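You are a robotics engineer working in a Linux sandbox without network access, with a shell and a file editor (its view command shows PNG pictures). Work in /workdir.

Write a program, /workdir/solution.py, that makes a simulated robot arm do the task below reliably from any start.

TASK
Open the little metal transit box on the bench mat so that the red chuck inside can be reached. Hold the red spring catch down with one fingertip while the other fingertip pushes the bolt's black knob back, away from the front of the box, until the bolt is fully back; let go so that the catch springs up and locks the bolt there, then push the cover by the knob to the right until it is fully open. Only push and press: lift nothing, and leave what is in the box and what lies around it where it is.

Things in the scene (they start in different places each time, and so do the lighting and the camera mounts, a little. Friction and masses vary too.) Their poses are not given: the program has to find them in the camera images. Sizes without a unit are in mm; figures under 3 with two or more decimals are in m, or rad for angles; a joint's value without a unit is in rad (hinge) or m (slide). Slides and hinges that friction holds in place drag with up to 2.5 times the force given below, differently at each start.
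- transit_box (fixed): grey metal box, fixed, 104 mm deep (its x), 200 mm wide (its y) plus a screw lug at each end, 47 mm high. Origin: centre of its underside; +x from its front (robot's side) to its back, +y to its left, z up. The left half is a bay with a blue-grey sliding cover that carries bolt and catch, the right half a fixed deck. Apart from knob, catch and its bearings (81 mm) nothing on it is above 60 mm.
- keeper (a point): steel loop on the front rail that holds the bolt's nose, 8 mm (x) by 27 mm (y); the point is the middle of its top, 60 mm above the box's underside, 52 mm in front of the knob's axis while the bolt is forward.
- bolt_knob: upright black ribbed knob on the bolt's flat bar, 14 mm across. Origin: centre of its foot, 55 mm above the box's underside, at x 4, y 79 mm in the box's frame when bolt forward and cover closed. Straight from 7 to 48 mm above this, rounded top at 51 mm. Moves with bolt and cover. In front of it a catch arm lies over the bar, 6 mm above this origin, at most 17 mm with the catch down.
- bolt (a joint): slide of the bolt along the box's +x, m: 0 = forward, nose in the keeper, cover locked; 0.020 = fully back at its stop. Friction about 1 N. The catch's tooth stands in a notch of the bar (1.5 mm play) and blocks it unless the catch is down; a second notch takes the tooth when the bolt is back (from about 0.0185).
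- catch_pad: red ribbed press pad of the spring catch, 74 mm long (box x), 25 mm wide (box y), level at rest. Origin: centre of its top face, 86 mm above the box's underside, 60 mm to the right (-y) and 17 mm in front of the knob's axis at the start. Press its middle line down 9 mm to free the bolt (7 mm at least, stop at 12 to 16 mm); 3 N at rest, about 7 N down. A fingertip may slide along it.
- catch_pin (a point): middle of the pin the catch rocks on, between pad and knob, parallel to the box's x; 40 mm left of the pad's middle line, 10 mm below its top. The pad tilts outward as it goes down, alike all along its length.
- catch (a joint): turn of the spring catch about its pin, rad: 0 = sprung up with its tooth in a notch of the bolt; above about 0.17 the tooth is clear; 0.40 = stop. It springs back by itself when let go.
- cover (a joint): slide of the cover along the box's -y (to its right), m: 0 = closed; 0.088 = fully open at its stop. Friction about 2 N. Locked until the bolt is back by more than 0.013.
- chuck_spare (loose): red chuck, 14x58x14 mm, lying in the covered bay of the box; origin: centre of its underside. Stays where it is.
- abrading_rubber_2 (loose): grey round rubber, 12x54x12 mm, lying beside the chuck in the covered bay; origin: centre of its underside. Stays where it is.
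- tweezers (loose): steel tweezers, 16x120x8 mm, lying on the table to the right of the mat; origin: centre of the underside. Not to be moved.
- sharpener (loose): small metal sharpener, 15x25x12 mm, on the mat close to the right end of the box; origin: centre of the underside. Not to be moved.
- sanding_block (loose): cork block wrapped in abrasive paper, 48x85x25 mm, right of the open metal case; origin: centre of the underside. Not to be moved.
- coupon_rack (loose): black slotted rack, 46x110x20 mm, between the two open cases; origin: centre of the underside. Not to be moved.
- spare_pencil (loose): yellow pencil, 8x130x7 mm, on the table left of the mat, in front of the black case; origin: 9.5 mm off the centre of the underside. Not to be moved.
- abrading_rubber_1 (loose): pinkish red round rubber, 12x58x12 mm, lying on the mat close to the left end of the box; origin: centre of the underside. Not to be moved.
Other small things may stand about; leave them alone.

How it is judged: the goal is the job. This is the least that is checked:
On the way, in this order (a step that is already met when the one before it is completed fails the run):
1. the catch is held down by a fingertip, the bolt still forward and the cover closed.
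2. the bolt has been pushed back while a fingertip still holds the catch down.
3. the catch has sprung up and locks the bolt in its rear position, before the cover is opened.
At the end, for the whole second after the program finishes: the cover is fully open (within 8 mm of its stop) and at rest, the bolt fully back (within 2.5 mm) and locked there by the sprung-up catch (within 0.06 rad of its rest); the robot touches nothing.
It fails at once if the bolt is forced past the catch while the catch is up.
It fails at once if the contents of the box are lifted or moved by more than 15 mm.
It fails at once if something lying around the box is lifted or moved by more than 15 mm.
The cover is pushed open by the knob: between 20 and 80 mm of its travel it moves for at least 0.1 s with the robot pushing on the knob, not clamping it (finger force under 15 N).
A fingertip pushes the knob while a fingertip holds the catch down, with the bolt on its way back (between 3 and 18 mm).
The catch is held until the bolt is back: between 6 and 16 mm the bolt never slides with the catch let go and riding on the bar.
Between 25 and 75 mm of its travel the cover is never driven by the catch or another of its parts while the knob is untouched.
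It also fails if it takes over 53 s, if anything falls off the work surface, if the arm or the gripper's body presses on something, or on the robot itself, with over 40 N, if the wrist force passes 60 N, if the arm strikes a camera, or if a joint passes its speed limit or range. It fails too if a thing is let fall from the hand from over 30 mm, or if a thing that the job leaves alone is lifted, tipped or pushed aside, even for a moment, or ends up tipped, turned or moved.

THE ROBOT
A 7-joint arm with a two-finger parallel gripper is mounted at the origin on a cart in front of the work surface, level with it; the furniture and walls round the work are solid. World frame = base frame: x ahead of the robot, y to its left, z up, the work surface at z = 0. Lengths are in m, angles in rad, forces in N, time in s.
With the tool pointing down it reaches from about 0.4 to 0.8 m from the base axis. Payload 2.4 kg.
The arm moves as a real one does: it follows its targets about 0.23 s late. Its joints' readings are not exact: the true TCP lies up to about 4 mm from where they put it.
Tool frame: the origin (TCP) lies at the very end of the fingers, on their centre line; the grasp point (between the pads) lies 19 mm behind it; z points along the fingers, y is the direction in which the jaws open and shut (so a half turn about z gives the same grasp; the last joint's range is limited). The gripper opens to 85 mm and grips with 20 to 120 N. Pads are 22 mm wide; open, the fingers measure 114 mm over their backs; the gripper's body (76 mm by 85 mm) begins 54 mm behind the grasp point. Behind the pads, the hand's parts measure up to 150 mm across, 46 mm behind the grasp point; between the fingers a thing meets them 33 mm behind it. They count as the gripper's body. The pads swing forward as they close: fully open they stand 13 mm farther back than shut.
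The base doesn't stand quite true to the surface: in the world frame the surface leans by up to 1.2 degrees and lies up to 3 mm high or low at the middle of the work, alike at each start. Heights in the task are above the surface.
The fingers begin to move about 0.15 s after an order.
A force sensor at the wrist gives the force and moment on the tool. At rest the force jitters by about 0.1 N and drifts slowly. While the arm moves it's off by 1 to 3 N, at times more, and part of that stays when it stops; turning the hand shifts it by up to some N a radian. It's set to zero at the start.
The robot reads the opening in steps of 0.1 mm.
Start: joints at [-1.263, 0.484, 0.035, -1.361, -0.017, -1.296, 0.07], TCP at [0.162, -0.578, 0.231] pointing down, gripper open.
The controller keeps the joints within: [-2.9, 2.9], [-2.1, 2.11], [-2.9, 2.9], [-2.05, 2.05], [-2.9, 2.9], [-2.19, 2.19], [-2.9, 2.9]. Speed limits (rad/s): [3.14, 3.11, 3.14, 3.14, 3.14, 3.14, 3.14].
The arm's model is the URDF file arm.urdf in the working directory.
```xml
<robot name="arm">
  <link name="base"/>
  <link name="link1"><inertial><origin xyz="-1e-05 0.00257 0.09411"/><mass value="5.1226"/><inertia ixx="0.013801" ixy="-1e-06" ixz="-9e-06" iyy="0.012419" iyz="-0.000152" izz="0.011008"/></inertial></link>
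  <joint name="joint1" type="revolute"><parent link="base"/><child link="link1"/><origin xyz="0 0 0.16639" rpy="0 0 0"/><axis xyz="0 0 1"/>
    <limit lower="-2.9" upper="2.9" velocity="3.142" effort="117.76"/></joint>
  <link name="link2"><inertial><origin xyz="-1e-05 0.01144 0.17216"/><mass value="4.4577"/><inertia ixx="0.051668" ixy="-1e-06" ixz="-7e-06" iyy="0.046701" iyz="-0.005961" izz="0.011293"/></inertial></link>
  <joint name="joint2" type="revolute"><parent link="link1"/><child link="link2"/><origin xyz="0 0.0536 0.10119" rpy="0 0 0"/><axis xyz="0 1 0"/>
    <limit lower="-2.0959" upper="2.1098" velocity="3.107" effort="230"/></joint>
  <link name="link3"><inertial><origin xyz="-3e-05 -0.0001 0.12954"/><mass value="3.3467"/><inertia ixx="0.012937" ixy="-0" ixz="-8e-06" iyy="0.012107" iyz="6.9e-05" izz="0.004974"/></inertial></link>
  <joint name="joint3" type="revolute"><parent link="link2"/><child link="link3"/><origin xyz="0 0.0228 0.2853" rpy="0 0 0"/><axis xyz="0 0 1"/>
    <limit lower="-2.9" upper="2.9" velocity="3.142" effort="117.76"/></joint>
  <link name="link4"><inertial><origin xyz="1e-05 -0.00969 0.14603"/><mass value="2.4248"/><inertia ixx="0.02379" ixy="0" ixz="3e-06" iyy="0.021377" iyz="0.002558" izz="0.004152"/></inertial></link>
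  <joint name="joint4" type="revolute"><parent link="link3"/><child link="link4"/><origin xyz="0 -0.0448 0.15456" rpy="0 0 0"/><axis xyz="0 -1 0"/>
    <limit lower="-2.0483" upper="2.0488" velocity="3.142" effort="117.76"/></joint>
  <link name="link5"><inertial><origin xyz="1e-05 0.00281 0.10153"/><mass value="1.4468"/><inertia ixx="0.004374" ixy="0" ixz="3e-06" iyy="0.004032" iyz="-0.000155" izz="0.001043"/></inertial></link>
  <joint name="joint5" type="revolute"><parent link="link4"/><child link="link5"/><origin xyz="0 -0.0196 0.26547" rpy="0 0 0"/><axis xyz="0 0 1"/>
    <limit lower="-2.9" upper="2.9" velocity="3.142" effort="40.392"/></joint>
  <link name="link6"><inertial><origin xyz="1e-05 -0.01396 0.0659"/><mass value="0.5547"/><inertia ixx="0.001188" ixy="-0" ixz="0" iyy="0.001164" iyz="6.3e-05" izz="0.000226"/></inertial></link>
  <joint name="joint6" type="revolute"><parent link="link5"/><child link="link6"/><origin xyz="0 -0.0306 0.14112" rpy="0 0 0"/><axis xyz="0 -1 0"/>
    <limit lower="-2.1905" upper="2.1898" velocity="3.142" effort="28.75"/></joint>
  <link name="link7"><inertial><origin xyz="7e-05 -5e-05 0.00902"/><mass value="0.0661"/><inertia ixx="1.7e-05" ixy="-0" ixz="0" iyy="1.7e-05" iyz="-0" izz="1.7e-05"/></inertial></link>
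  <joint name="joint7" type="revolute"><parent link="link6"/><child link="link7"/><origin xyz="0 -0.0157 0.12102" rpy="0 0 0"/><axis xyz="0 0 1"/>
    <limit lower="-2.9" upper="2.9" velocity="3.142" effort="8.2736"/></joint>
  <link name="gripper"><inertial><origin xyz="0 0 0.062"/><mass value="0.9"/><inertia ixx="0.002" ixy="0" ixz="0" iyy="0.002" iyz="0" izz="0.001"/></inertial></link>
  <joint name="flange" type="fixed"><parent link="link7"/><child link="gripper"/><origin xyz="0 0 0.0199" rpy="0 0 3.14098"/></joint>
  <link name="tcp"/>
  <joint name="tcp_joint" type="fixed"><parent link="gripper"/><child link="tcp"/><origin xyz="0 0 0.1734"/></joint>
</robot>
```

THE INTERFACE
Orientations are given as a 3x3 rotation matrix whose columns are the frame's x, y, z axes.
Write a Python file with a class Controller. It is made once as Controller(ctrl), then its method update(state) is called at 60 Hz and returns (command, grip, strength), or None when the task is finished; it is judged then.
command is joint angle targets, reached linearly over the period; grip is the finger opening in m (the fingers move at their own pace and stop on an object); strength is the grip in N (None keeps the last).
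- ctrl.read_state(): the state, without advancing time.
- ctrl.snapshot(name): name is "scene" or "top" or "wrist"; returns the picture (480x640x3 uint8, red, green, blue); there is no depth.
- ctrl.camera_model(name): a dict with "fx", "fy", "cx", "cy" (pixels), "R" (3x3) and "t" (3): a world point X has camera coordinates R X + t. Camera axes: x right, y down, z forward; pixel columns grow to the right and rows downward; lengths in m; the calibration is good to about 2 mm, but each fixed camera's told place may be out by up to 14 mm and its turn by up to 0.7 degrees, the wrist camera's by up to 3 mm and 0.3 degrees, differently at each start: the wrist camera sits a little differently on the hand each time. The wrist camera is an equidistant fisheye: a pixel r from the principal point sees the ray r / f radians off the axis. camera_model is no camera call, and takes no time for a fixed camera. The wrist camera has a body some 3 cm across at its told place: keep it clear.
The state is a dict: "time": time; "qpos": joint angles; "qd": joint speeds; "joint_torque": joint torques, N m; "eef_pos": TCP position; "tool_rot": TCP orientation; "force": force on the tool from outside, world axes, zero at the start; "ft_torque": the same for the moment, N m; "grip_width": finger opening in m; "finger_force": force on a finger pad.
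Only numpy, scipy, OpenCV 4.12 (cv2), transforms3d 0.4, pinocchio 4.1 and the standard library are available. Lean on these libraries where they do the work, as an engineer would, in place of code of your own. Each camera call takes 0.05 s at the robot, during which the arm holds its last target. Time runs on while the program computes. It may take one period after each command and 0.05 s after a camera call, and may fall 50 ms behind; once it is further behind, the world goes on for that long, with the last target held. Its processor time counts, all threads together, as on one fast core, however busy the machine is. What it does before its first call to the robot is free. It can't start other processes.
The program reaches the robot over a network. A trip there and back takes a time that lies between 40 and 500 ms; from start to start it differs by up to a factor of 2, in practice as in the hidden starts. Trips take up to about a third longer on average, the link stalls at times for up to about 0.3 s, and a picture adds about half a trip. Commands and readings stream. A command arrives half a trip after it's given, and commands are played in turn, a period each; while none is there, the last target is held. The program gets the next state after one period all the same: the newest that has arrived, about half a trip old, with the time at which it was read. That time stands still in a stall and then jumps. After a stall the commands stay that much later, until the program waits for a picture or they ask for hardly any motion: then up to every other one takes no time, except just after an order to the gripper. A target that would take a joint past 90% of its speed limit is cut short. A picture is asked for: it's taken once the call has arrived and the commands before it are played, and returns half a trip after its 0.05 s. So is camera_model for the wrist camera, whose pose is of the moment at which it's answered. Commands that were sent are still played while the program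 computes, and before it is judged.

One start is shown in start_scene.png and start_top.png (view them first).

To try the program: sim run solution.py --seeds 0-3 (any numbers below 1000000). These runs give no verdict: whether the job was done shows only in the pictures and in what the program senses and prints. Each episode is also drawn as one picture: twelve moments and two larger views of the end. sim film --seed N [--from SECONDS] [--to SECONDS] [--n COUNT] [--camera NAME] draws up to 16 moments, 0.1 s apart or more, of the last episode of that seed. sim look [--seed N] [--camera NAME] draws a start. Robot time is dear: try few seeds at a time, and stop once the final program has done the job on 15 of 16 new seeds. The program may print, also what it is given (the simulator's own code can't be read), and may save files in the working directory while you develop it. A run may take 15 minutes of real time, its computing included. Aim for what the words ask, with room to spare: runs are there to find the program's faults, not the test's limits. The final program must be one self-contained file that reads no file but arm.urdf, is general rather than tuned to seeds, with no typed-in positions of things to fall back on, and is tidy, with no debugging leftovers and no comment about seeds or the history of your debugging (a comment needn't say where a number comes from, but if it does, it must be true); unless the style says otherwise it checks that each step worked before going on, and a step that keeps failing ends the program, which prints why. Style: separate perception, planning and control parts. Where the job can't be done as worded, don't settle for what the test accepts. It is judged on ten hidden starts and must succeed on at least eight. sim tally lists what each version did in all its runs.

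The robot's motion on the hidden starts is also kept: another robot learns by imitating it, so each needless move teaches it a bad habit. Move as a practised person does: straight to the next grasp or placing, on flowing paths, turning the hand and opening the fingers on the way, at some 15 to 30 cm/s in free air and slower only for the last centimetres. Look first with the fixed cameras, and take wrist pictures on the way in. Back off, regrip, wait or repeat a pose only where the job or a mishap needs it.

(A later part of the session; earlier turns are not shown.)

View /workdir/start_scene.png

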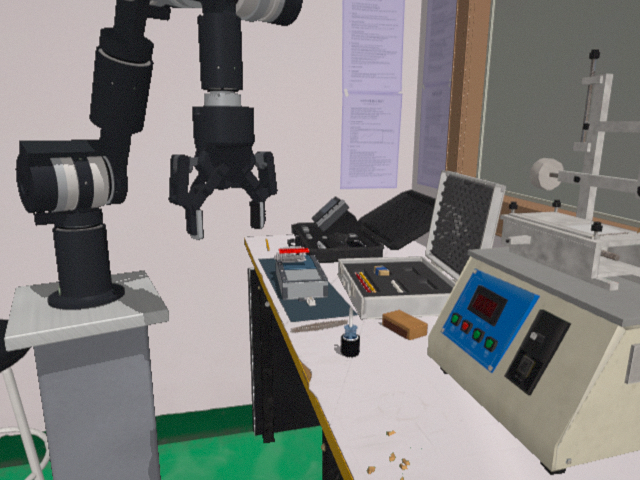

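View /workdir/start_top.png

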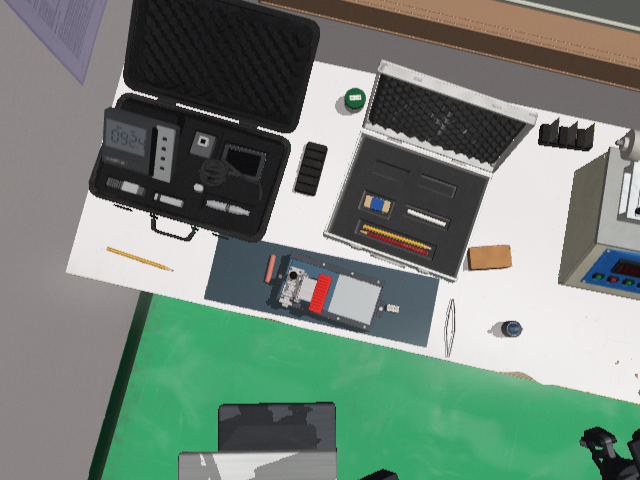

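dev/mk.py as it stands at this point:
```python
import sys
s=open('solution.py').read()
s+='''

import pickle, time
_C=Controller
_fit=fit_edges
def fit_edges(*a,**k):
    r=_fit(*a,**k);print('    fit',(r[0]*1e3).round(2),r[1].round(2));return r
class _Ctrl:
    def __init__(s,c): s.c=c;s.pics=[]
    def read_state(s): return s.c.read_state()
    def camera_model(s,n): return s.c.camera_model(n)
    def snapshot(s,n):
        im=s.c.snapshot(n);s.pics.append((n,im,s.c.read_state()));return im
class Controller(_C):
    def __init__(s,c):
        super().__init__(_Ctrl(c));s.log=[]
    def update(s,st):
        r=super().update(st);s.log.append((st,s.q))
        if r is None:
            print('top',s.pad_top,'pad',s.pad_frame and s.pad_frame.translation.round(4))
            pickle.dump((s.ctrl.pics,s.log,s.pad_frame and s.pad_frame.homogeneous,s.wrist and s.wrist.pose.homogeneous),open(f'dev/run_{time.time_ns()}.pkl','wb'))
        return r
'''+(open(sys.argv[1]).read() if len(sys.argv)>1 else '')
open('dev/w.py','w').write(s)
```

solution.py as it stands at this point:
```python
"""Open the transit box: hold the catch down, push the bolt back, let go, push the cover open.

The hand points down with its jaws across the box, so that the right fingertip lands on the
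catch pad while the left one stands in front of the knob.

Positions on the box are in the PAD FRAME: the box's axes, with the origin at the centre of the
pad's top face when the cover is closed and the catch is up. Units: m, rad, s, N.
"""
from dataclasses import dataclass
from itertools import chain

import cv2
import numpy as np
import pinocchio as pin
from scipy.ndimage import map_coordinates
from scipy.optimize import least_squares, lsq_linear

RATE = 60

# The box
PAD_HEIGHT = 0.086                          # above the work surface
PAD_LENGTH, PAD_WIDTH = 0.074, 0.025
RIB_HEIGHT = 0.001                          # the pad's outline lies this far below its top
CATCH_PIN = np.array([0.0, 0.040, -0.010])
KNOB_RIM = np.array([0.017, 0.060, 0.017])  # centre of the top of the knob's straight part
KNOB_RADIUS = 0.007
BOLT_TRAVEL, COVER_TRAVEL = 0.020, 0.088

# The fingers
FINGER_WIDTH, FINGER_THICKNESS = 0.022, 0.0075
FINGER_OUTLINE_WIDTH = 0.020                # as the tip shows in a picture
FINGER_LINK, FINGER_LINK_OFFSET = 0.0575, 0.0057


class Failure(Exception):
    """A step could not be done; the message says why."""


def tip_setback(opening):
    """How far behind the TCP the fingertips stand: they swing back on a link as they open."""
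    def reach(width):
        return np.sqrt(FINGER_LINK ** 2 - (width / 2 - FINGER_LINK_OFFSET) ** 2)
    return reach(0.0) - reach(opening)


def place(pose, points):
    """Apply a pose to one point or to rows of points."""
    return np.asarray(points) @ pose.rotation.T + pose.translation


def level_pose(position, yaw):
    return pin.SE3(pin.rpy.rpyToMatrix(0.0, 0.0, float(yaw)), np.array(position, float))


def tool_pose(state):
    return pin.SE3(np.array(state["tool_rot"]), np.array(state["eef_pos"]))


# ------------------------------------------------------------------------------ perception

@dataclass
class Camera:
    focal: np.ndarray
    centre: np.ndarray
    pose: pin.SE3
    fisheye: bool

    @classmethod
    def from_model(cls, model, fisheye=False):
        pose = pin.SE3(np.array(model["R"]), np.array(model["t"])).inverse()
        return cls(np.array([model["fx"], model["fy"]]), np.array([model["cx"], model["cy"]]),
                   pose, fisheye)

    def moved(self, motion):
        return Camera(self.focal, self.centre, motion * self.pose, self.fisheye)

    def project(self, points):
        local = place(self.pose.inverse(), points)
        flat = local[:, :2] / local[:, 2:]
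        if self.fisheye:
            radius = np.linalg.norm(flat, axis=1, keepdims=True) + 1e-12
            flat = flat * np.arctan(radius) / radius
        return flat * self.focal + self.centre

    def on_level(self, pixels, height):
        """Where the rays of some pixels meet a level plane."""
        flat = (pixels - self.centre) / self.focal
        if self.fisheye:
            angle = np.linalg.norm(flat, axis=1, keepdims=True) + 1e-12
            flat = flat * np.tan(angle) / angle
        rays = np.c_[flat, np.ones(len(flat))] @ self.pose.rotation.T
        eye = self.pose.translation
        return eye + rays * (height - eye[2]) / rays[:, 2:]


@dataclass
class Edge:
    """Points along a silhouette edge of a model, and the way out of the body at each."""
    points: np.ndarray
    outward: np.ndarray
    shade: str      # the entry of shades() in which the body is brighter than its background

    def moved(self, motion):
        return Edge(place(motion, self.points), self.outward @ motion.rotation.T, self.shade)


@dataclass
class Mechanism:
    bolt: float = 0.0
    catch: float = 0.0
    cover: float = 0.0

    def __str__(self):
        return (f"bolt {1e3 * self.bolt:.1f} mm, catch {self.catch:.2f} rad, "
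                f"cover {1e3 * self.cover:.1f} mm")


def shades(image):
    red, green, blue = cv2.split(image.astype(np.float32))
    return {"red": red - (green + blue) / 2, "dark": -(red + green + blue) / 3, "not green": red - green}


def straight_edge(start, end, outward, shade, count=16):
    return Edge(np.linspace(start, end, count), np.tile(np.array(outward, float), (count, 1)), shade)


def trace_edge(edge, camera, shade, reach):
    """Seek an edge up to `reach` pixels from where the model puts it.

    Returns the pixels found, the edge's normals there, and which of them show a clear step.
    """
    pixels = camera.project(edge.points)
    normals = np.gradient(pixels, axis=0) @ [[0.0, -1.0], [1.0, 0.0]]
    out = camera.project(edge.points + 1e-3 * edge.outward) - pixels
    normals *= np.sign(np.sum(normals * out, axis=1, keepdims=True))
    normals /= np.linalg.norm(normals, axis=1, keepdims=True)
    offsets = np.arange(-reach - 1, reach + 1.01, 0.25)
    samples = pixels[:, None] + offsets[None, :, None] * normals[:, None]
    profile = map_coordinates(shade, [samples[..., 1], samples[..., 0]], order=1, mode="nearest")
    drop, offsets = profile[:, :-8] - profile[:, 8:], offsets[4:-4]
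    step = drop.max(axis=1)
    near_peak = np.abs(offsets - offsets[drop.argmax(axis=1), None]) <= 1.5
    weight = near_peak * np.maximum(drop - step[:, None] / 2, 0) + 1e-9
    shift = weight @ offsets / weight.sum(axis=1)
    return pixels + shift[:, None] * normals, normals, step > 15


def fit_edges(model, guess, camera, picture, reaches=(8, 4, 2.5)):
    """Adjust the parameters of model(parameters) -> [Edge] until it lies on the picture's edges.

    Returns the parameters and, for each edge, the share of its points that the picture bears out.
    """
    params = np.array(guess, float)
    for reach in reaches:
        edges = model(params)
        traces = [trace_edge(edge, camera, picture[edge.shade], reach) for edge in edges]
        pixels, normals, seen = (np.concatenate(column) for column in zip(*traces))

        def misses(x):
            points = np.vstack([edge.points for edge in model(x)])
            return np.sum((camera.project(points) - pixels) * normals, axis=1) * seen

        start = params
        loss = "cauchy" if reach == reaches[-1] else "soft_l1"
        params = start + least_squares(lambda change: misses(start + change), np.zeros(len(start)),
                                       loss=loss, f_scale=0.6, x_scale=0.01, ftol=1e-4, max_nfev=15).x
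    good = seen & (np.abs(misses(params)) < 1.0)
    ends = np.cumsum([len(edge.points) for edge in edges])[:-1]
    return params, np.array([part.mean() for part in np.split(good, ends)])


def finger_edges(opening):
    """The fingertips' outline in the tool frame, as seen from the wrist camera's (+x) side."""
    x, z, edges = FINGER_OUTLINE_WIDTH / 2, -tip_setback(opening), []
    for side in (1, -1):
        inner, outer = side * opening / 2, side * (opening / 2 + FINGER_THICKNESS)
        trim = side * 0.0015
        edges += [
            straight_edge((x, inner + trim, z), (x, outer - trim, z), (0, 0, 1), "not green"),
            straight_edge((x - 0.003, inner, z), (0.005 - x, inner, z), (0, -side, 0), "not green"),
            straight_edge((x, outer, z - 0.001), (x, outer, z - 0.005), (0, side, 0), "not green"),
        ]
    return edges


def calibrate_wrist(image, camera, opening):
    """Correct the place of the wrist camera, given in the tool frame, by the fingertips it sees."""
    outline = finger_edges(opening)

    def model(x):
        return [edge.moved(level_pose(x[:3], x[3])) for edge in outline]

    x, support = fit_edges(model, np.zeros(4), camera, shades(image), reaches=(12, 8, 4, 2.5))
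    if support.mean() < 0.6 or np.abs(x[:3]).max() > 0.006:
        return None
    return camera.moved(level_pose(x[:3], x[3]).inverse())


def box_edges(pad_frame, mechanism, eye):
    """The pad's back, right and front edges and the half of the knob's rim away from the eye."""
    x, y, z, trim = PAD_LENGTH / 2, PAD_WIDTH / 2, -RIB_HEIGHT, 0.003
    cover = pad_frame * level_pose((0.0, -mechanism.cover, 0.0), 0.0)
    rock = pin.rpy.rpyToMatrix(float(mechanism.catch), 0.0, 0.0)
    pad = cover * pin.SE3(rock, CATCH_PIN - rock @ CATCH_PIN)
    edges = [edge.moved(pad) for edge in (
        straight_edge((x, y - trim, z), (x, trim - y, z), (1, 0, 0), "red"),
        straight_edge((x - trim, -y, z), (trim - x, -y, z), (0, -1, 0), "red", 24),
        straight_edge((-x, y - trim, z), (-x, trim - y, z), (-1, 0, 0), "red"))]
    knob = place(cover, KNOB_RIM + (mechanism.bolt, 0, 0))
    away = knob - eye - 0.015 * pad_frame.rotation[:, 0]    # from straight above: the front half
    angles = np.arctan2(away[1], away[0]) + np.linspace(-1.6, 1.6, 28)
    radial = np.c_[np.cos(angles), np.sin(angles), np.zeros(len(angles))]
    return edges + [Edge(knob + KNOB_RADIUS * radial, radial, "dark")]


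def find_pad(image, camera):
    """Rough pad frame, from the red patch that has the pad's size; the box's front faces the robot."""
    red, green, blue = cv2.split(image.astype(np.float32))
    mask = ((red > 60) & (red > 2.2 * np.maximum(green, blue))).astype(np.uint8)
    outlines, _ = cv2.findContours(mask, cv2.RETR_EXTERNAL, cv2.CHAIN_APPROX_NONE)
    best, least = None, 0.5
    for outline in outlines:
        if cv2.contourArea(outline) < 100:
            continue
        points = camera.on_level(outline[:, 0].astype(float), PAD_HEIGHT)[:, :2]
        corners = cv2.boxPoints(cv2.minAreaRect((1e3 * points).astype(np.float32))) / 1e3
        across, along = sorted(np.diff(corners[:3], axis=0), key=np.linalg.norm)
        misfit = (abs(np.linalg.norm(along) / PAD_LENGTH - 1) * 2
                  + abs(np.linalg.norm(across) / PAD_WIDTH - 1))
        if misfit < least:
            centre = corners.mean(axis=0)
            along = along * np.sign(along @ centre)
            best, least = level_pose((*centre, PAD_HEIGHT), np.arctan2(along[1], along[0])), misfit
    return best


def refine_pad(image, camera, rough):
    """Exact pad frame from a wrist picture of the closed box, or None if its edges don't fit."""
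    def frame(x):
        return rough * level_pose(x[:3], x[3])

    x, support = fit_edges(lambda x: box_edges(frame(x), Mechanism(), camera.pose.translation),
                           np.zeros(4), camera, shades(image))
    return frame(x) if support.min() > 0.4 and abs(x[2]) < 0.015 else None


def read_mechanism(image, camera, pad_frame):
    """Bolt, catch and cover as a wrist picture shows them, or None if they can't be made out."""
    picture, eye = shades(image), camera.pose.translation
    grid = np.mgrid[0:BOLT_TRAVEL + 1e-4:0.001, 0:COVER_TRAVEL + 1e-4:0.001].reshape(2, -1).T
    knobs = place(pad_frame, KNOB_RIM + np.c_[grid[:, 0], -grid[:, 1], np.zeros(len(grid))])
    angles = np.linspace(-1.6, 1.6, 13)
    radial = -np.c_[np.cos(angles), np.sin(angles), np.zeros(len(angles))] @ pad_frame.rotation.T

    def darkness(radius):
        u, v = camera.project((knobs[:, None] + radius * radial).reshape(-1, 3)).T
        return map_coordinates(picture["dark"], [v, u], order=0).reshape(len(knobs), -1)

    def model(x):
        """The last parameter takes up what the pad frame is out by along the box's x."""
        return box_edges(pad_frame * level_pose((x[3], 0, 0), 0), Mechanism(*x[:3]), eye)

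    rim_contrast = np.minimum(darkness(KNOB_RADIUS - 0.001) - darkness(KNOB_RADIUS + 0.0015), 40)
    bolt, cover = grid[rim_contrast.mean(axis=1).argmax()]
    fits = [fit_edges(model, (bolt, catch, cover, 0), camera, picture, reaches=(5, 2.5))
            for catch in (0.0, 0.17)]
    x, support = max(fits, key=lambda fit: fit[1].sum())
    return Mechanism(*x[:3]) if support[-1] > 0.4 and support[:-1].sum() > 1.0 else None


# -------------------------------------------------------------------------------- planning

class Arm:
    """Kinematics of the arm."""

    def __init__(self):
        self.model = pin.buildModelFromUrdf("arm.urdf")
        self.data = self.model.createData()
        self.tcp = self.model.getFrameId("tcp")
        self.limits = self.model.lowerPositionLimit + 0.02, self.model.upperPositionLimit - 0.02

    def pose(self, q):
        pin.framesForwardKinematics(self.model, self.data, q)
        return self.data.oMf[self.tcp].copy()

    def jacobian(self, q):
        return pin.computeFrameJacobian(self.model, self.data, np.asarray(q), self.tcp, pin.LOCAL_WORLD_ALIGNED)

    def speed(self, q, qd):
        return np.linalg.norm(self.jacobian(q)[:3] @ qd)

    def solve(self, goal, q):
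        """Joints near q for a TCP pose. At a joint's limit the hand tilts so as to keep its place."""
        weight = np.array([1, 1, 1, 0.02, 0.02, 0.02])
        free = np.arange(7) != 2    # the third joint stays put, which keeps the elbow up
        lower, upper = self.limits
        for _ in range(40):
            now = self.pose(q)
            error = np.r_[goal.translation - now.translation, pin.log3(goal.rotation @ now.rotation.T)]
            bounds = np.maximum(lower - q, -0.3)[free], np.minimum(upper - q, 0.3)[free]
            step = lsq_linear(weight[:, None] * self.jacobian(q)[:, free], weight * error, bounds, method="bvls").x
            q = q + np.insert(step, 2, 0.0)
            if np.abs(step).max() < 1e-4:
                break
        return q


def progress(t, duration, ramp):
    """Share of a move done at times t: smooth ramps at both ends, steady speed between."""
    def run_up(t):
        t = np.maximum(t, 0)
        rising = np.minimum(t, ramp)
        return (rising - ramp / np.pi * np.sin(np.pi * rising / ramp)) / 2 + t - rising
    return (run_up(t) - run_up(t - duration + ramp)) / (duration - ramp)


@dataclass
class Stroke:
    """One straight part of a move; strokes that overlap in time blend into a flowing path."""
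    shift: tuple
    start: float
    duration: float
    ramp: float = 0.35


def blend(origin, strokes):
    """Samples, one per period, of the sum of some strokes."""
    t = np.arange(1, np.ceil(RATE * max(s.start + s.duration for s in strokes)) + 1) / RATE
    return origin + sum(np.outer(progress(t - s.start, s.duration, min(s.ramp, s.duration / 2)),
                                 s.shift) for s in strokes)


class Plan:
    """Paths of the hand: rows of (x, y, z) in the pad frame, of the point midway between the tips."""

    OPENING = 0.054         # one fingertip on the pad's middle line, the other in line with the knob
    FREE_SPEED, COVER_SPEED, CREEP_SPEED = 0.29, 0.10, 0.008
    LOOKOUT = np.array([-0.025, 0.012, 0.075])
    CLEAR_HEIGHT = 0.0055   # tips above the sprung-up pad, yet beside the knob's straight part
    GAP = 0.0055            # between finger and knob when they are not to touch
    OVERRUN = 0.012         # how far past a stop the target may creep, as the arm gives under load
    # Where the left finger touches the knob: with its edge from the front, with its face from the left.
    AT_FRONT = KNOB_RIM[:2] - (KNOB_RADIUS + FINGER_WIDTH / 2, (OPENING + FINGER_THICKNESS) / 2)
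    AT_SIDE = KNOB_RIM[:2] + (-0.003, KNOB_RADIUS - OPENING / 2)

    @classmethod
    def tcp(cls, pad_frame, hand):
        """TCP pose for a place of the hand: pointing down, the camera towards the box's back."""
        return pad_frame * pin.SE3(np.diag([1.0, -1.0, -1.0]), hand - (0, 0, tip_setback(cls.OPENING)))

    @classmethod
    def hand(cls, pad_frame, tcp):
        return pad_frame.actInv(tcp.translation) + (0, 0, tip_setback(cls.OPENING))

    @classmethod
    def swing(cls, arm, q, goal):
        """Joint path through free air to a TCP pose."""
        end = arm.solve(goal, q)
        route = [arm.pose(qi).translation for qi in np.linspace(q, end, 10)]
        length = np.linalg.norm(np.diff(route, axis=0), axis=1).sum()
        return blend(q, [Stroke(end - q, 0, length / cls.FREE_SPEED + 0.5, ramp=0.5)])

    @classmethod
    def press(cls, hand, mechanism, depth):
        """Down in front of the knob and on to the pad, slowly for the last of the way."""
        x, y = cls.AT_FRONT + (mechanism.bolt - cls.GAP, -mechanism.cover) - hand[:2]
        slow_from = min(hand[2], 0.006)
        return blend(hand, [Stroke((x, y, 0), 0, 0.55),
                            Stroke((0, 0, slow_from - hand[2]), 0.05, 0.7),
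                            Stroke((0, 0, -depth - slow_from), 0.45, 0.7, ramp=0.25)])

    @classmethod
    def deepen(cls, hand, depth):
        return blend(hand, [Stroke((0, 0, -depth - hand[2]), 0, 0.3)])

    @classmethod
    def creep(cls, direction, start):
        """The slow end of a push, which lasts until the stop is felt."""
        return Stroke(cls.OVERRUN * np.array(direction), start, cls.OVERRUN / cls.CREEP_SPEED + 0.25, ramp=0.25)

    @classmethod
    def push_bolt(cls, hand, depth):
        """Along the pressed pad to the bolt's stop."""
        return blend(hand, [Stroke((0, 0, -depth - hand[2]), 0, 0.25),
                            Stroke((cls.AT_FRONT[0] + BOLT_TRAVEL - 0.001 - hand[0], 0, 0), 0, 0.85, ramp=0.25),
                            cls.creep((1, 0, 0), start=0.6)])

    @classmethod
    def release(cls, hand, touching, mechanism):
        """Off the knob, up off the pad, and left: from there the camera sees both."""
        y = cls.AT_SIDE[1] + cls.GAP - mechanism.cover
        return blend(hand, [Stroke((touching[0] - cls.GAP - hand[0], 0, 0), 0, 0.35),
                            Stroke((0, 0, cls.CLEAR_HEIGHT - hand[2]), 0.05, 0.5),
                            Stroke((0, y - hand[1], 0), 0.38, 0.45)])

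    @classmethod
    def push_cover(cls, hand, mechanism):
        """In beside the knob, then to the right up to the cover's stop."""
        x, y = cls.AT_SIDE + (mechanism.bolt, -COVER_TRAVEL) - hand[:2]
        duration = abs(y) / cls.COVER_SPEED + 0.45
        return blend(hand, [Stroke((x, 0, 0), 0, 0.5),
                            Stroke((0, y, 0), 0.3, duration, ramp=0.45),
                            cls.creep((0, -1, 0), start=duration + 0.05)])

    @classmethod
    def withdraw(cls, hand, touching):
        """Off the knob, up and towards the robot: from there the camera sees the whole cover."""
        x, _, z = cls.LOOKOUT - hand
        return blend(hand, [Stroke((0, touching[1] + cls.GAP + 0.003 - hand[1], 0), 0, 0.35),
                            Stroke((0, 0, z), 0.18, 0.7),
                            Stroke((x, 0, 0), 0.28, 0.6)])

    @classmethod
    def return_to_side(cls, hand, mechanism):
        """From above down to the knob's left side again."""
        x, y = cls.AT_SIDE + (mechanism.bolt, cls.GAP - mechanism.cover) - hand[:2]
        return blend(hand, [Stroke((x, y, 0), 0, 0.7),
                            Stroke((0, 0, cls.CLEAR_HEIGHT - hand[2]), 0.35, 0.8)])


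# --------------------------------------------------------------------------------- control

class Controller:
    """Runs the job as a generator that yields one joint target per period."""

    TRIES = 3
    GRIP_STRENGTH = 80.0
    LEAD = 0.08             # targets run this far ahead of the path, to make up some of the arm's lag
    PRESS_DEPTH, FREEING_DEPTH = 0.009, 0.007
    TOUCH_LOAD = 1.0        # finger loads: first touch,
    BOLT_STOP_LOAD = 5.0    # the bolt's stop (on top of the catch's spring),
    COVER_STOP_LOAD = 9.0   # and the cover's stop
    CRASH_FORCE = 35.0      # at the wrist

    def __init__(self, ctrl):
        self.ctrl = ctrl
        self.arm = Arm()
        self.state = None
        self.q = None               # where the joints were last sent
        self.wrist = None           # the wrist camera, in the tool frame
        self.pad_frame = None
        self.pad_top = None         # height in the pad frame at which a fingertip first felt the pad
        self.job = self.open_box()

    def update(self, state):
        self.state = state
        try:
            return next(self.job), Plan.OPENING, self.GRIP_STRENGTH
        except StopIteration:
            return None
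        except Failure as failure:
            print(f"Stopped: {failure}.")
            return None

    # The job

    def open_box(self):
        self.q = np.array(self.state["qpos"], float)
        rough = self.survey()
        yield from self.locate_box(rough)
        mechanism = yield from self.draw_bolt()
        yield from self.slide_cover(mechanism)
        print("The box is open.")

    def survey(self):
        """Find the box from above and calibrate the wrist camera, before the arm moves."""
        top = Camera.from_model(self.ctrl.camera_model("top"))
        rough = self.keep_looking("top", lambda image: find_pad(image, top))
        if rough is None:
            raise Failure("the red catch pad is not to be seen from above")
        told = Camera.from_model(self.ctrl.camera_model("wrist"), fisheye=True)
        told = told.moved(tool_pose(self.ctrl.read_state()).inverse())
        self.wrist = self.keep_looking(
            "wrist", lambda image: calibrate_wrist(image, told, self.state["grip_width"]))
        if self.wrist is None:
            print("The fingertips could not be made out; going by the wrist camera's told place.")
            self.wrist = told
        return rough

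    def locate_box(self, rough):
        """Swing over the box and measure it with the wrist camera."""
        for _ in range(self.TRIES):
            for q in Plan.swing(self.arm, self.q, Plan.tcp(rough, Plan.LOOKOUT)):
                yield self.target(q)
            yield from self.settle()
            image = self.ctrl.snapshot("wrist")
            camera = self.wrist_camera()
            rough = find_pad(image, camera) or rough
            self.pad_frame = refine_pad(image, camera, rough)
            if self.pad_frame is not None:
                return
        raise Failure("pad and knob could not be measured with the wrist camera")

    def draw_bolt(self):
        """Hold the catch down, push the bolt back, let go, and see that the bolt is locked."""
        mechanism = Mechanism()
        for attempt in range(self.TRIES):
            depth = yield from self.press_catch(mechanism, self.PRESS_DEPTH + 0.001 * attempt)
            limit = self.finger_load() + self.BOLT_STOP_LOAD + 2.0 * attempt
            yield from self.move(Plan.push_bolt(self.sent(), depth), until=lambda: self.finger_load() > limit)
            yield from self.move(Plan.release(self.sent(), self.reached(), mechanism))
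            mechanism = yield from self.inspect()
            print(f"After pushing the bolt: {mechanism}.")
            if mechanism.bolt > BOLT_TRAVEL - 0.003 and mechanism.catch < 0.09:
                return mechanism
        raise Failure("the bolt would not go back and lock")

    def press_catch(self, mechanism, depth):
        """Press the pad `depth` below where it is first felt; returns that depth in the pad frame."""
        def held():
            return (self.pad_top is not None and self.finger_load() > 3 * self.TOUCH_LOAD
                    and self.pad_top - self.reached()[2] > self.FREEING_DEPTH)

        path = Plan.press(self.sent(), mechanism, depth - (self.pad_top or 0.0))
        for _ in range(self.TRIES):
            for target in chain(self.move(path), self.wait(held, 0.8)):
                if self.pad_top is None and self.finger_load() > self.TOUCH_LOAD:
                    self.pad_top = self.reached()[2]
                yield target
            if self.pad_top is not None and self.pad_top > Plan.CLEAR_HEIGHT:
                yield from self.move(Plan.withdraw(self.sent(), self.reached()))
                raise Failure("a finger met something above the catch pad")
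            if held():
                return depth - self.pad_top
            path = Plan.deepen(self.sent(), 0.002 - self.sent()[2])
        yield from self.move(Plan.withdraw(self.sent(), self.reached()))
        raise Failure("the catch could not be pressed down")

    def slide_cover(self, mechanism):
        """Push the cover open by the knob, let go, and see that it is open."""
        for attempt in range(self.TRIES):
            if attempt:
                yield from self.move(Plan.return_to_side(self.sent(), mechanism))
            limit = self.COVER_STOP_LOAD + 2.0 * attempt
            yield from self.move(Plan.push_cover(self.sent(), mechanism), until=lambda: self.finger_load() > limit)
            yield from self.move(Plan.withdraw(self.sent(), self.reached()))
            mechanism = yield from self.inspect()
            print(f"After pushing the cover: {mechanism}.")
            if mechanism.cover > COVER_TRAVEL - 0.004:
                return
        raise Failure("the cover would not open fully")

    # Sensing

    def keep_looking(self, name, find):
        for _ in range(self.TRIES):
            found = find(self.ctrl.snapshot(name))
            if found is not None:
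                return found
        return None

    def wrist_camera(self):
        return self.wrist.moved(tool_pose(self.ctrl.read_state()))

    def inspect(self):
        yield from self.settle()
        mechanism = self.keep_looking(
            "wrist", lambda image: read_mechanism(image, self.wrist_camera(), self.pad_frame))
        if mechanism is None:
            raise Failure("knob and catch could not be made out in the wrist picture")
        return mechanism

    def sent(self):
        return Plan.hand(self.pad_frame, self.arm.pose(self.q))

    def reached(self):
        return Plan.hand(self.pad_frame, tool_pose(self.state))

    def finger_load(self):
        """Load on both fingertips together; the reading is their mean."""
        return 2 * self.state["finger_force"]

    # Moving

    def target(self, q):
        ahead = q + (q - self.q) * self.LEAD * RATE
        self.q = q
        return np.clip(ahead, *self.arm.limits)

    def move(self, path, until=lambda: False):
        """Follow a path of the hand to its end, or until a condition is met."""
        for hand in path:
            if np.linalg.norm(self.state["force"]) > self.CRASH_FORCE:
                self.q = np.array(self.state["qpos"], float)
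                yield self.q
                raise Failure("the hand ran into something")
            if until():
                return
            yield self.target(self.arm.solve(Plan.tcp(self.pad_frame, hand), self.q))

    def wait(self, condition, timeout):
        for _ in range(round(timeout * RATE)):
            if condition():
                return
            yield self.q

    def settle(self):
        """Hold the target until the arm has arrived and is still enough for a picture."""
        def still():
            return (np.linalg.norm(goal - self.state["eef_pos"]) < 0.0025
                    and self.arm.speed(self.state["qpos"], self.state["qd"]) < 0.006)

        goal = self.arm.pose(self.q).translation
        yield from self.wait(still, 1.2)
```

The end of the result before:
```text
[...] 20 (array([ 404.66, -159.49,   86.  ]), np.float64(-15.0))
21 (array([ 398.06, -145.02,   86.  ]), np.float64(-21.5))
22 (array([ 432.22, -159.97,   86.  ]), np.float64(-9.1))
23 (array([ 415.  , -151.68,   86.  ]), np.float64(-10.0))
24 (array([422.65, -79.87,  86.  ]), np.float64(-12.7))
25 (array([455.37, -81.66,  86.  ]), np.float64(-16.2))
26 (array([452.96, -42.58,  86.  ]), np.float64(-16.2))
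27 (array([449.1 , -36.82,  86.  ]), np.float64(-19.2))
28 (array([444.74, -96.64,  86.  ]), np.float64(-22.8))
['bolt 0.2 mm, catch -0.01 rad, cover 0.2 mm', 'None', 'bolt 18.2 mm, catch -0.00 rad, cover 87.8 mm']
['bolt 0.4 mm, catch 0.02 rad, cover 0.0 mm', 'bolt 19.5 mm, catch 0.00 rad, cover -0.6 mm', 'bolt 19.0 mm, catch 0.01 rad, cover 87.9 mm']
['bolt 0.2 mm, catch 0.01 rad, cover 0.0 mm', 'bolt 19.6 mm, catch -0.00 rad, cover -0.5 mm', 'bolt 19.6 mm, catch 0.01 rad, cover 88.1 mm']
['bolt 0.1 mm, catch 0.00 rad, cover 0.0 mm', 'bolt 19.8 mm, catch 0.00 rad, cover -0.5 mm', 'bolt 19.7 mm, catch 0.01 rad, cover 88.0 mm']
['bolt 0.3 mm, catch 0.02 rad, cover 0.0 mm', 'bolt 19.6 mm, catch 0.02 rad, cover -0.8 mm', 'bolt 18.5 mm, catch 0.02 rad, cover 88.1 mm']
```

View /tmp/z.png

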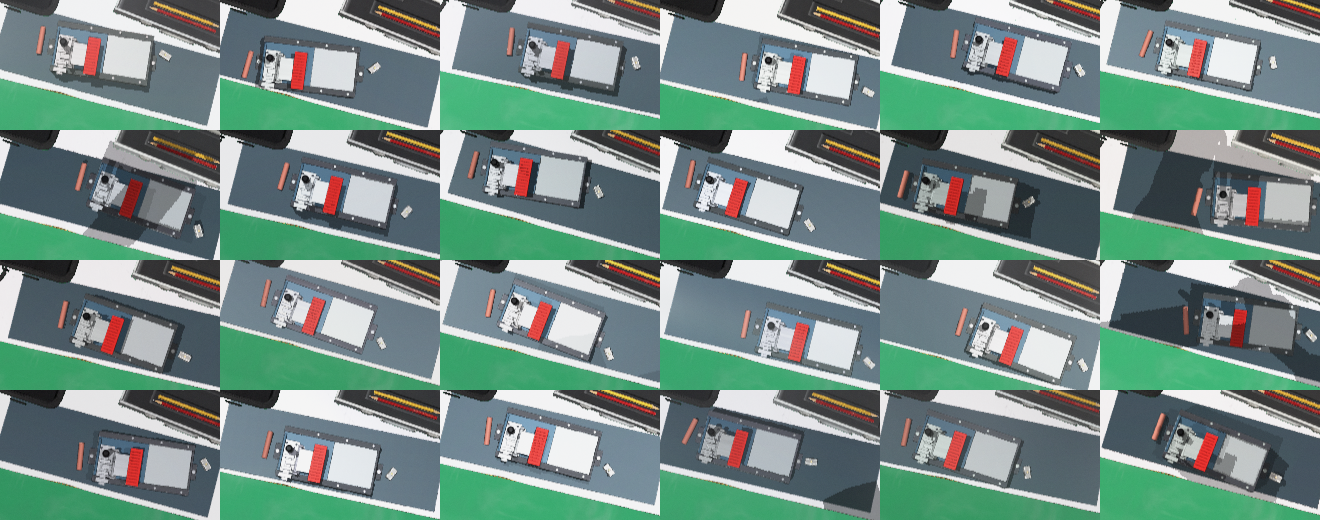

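```bash
cd /workdir; sed -i 's/(red > 60)/(red > 40)/' solution.py
cat > dev/inj0.py <<'E'
_u=Controller.update
def _upd(s,st):
    r=_u(s,st)
    if r is None: print('q4 min',min(x['qpos'][3] for x,q in s.log),'depth',min(Plan.hand(s.pad_frame,tool_pose(x))[2] for x,q in s.log))
    return r
Controller.update=_upd
E
python dev/mk.py dev/inj0.py; sim run dev/w.py --seeds 101,116,117
cat > dev/inj1.py <<'E'
_n={'b':0,'c':0}
_pb=Plan.push_bolt;_pc=Plan.push_cover
def pb(hand,depth):
    _n['b']+=1
    if _n['b']==1: return _pb(hand,0.001)      # pad let up too far: bolt blocked
    p=_pb(hand,depth)
    return p[p[:,0]<0.011] if _n['b']==2 else p  # short push: tooth rides on the bar
def pc(hand,m):
    _n['c']+=1;p=_pc(hand,m)
    return p[p[:,1]>-0.025] if _n['c']==1 else p
Plan.push_bolt=staticmethod(pb);Plan.push_cover=staticmethod(pc)
E
python dev/mk.py dev/inj1.py; cp dev/w.py dev/faults.py; sim run dev/faults.py --seeds 111
```

```text
seed 101: ran (12.57 s, 0.05 s of it while the program computed)
  peaks (forces smoothed over 0.04 s; joint_speed as a share of its limit): {'wrist_N': 19.33, 'joint_speed': 0.18}
  printed:
        fit [-1.22 -0.89 -0.91 -2.52] [1. 1. 0. 1. 1. 1.]
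        fit [-0.23 -0.08  0.6  -1.29] [1. 1. 1. 1.]
        fit [ 19.46 -16.13  -0.53   0.3 ] [1.   0.5  0.94 1.  ]
        fit [ 22.3  187.56  -0.58  -2.54] [0.81 0.08 0.19 1.  ]
    After pushing the bolt: bolt 19.5 mm, catch -0.02 rad, cover -0.5 mm.
        fit [19.64 13.11 88.19  0.32] [1.   1.   1.   0.96]
        fit [19.64 13.39 88.2   0.32] [1.   1.   1.   0.96]
    After pushing the cover: bolt 19.6 mm, catch 0.01 rad, cover 88.2 mm.
    The box is open.
    top 0.00026895379040450806 pad [ 0.4634 -0.0603  0.0866]
    q4 min -1.9591733130450542 depth -0.009597432435337644
seed 116: ran (12.47 s, 0.1 s of it while the program computed)
  peaks (forces smoothed over 0.04 s; joint_speed as a share of its limit): {'wrist_N': 25.63, 'joint_speed': 0.18}
  printed:
        fit [ 2.39 -2.7   0.64  3.05] [1. 1. 0. 1. 1. 1.]
        fit [-0.14 -0.26 -0.14 -8.89] [1.   1.   1.   0.93]
        fit [19.48  2.06 -0.54 -0.14] [1.   0.5  0.88 0.79]
        fit [19.51  2.16 -0.54 -0.15] [1.   0.5  0.88 0.82]
    After pushing the bolt: bolt 19.5 mm, catch 0.00 rad, cover -0.5 mm.
        fit [19.37 14.88 88.2   0.72] [1. 1. 1. 1.]
        fit [19.37 14.9  88.2   0.72] [1. 1. 1. 1.]
    After pushing the cover: bolt 19.4 mm, catch 0.01 rad, cover 88.2 mm.
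    The box is open.
    top 0.00023757171991846404 pad [ 0.4425 -0.1788  0.0859]
    q4 min -1.9405559369190093 depth -0.009753769729884898
seed 117: ran (11.99 s, 0.11 s of it while the program computed)
  peaks (forces smoothed over 0.04 s; joint_speed as a share of its limit): {'wrist_N': 18.75, 'joint_speed': 0.18}
  printed:
        fit [ 1.21 -0.98  2.72 -2.27] [1.   1.   0.19 1.   1.   1.  ]
        fit [-0.08 -0.1   0.   -4.95] [1. 1. 1. 1.]
        fit [19.67  1.67 -0.82 -0.33] [1.   0.46 0.88 0.89]
        fit [19.65  1.04 -0.82 -0.32] [1.   0.5  0.94 0.89]
    After pushing the bolt: bolt 19.7 mm, catch 0.00 rad, cover -0.8 mm.
        fit [19.46 13.15 88.26  0.67] [1. 1. 1. 1.]
        fit [19.46 13.39 88.26  0.67] [1. 1. 1. 1.]
    After pushing the cover: bolt 19.5 mm, catch 0.01 rad, cover 88.3 mm.
    The box is open.
    top 0.0004002893307985117 pad [ 0.4583 -0.1603  0.086 ]
    q4 min -1.9241316532005401 depth -0.00929475115820759
seed 101 drawn, picture: /workdir/pics/film_15_101.png
seed 116 drawn, picture: /workdir/pics/film_15_116.png
seed 117 drawn, picture: /workdir/pics/film_15_117.png
3 run
seed 111: ran (6.57 s)
  peaks (forces smoothed over 0.04 s; joint_speed as a share of its limit): {'wrist_N': 43.69, 'joint_speed': 0.17}
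  printed:
        fit [-0.76 -0.56 -0.3  -7.27] [1.   1.   0.19 1.   1.   1.  ]
        fit [-0.4  -0.25 -0.23  0.42] [1. 1. 1. 1.]
    Stopped: the hand ran into something.
    top 0.00034911337127127573 pad [ 0.4573 -0.1785  0.0858]
seed 111 drawn, picture: /workdir/pics/film_16_111.png
1 run
```

```bash
cd /workdir; python - <<'E'
s=open('solution.py').read()
s=s.replace('''        return blend(hand, [Stroke((0, 0, -depth - hand[2]), 0, 0.25),
                            Stroke((cls.AT_FRONT[0] + BOLT_TRAVEL - 0.001 - hand[0], 0, 0), 0, 0.85, ramp=0.25),
                            cls.creep((1, 0, 0), start=0.6)])''','''        x = cls.AT_FRONT[0] + BOLT_TRAVEL - hand[0]
        duration = abs(x) / cls.BOLT_SPEED + 0.25
        return blend(hand, [Stroke((0, 0, -depth - hand[2]), 0, 0.25),
                            Stroke((x, 0, 0), 0, duration, ramp=0.25),
                            cls.creep((1, 0, 0), start=duration - 0.25)])''')
s=s.replace("FREE_SPEED, COVER_SPEED, CREEP_SPEED = 0.29, 0.10, 0.008","FREE_SPEED, COVER_SPEED, BOLT_SPEED, CREEP_SPEED = 0.29, 0.10, 0.024, 0.008")
s=s.replace("self.move(Plan.release(","self.follow(Plan.release(").replace("self.move(Plan.withdraw(","self.follow(Plan.withdraw(")
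a=s.index('    def move(self');b=s.index('    def wait(self')
s=s[:a]+'''    def follow(self, path):
        """Follow a path of the hand."""
        for hand in path:
            yield self.target(self.arm.solve(Plan.tcp(self.pad_frame, hand), self.q))

    def advance(self, path, until=lambda: False):
        """Follow a path towards the box with an eye on the wrist force, until a condition is met."""
        for hand in path:
            if until():
                return
            if np.linalg.norm(self.state["force"]) > self.CRASH_FORCE:
                yield from self.give_up("the hand ran into something")
            yield from self.follow([hand])

    def give_up(self, reason):
        """Take the load off, rise clear of the box and end the job."""
        self.q = np.array(self.state["qpos"], float)
        yield from self.follow(Plan.rise(self.sent()))
        raise Failure(reason)

'''+s[b:]
s=s.replace("self.move(","self.advance(")
s=s.replace('''                yield from self.follow(Plan.withdraw(self.sent(), self.reached()))
                raise Failure("a finger met something above the catch pad")''','''                yield from self.give_up("a finger met something above the catch pad")''')
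s=s.replace('''        yield from self.follow(Plan.withdraw(self.sent(), self.reached()))
        raise Failure("the catch could not be pressed down")''','''        yield from self.give_up("the catch could not be pressed down")''')
s=s.replace('''    @classmethod
    def return_to_side''','''    @classmethod
    def rise(cls, hand):
        return blend(hand, [Stroke((0, 0, cls.LOOKOUT[2] - hand[2]), 0, 0.9)])

    @classmethod
    def return_to_side''')
open('solution.py','w').write(s)
E
python dev/mk.py dev/inj1.py; cp dev/w.py dev/faults.py; sim run dev/faults.py --seeds 111
```

```text
seed 111: ran (22.1 s, 0.07 s of it while the program computed)
  peaks (forces smoothed over 0.04 s; joint_speed as a share of its limit): {'wrist_N': 31.87, 'joint_speed': 0.18}
  printed:
        fit [-0.76 -0.56 -0.3  -7.27] [1.   1.   0.19 1.   1.   1.  ]
        fit [-0.4  -0.25 -0.23  0.42] [1. 1. 1. 1.]
        fit [ 1.43 -6.74 -0.56 -0.28] [0.94 0.75 0.19 0.93]
        fit [ 1.44 -6.71 -0.56 -0.28] [0.94 0.75 0.19 0.93]
    After pushing the bolt: bolt 1.4 mm, catch -0.01 rad, cover -0.6 mm.
        fit [  7.55 116.77  -0.51   0.12] [0.81 0.   0.06 0.96]
        fit [  7.91 155.49  -0.5   -0.24] [0.94 0.75 0.19 0.96]
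    After pushing the bolt: bolt 7.9 mm, catch 0.16 rad, cover -0.5 mm.
        fit [19.8   3.07 -0.48 -0.3 ] [0.94 0.5  0.94 1.  ]
        fit [19.85  8.44 -0.47 -0.36] [0.94 0.5  0.94 1.  ]
    After pushing the bolt: bolt 19.8 mm, catch 0.00 rad, cover -0.5 mm.
        fit [ 1.979e+01  1.540e+00  6.204e+01 -3.000e-02] [1. 1. 1. 1.]
        fit [ 1.978e+01  1.460e+00  6.203e+01 -2.000e-02] [1. 1. 1. 1.]
    After pushing the cover: bolt 19.8 mm, catch 0.00 rad, cover 62.0 mm.
        fit [1.989e+01 1.430e+01 8.819e+01 4.000e-02] [1. 1. 1. 1.]
        fit [1.989e+01 1.430e+01 8.819e+01 4.000e-02] [1. 1. 1. 1.]
    After pushing the cover: bolt 19.9 mm, catch 0.01 rad, cover 88.2 mm.
    The box is open.
    top 0.00034911337127127573 pad [ 0.4573 -0.1785  0.0858]
seed 111 drawn, picture: /workdir/pics/film_17_111.png
1 run
```

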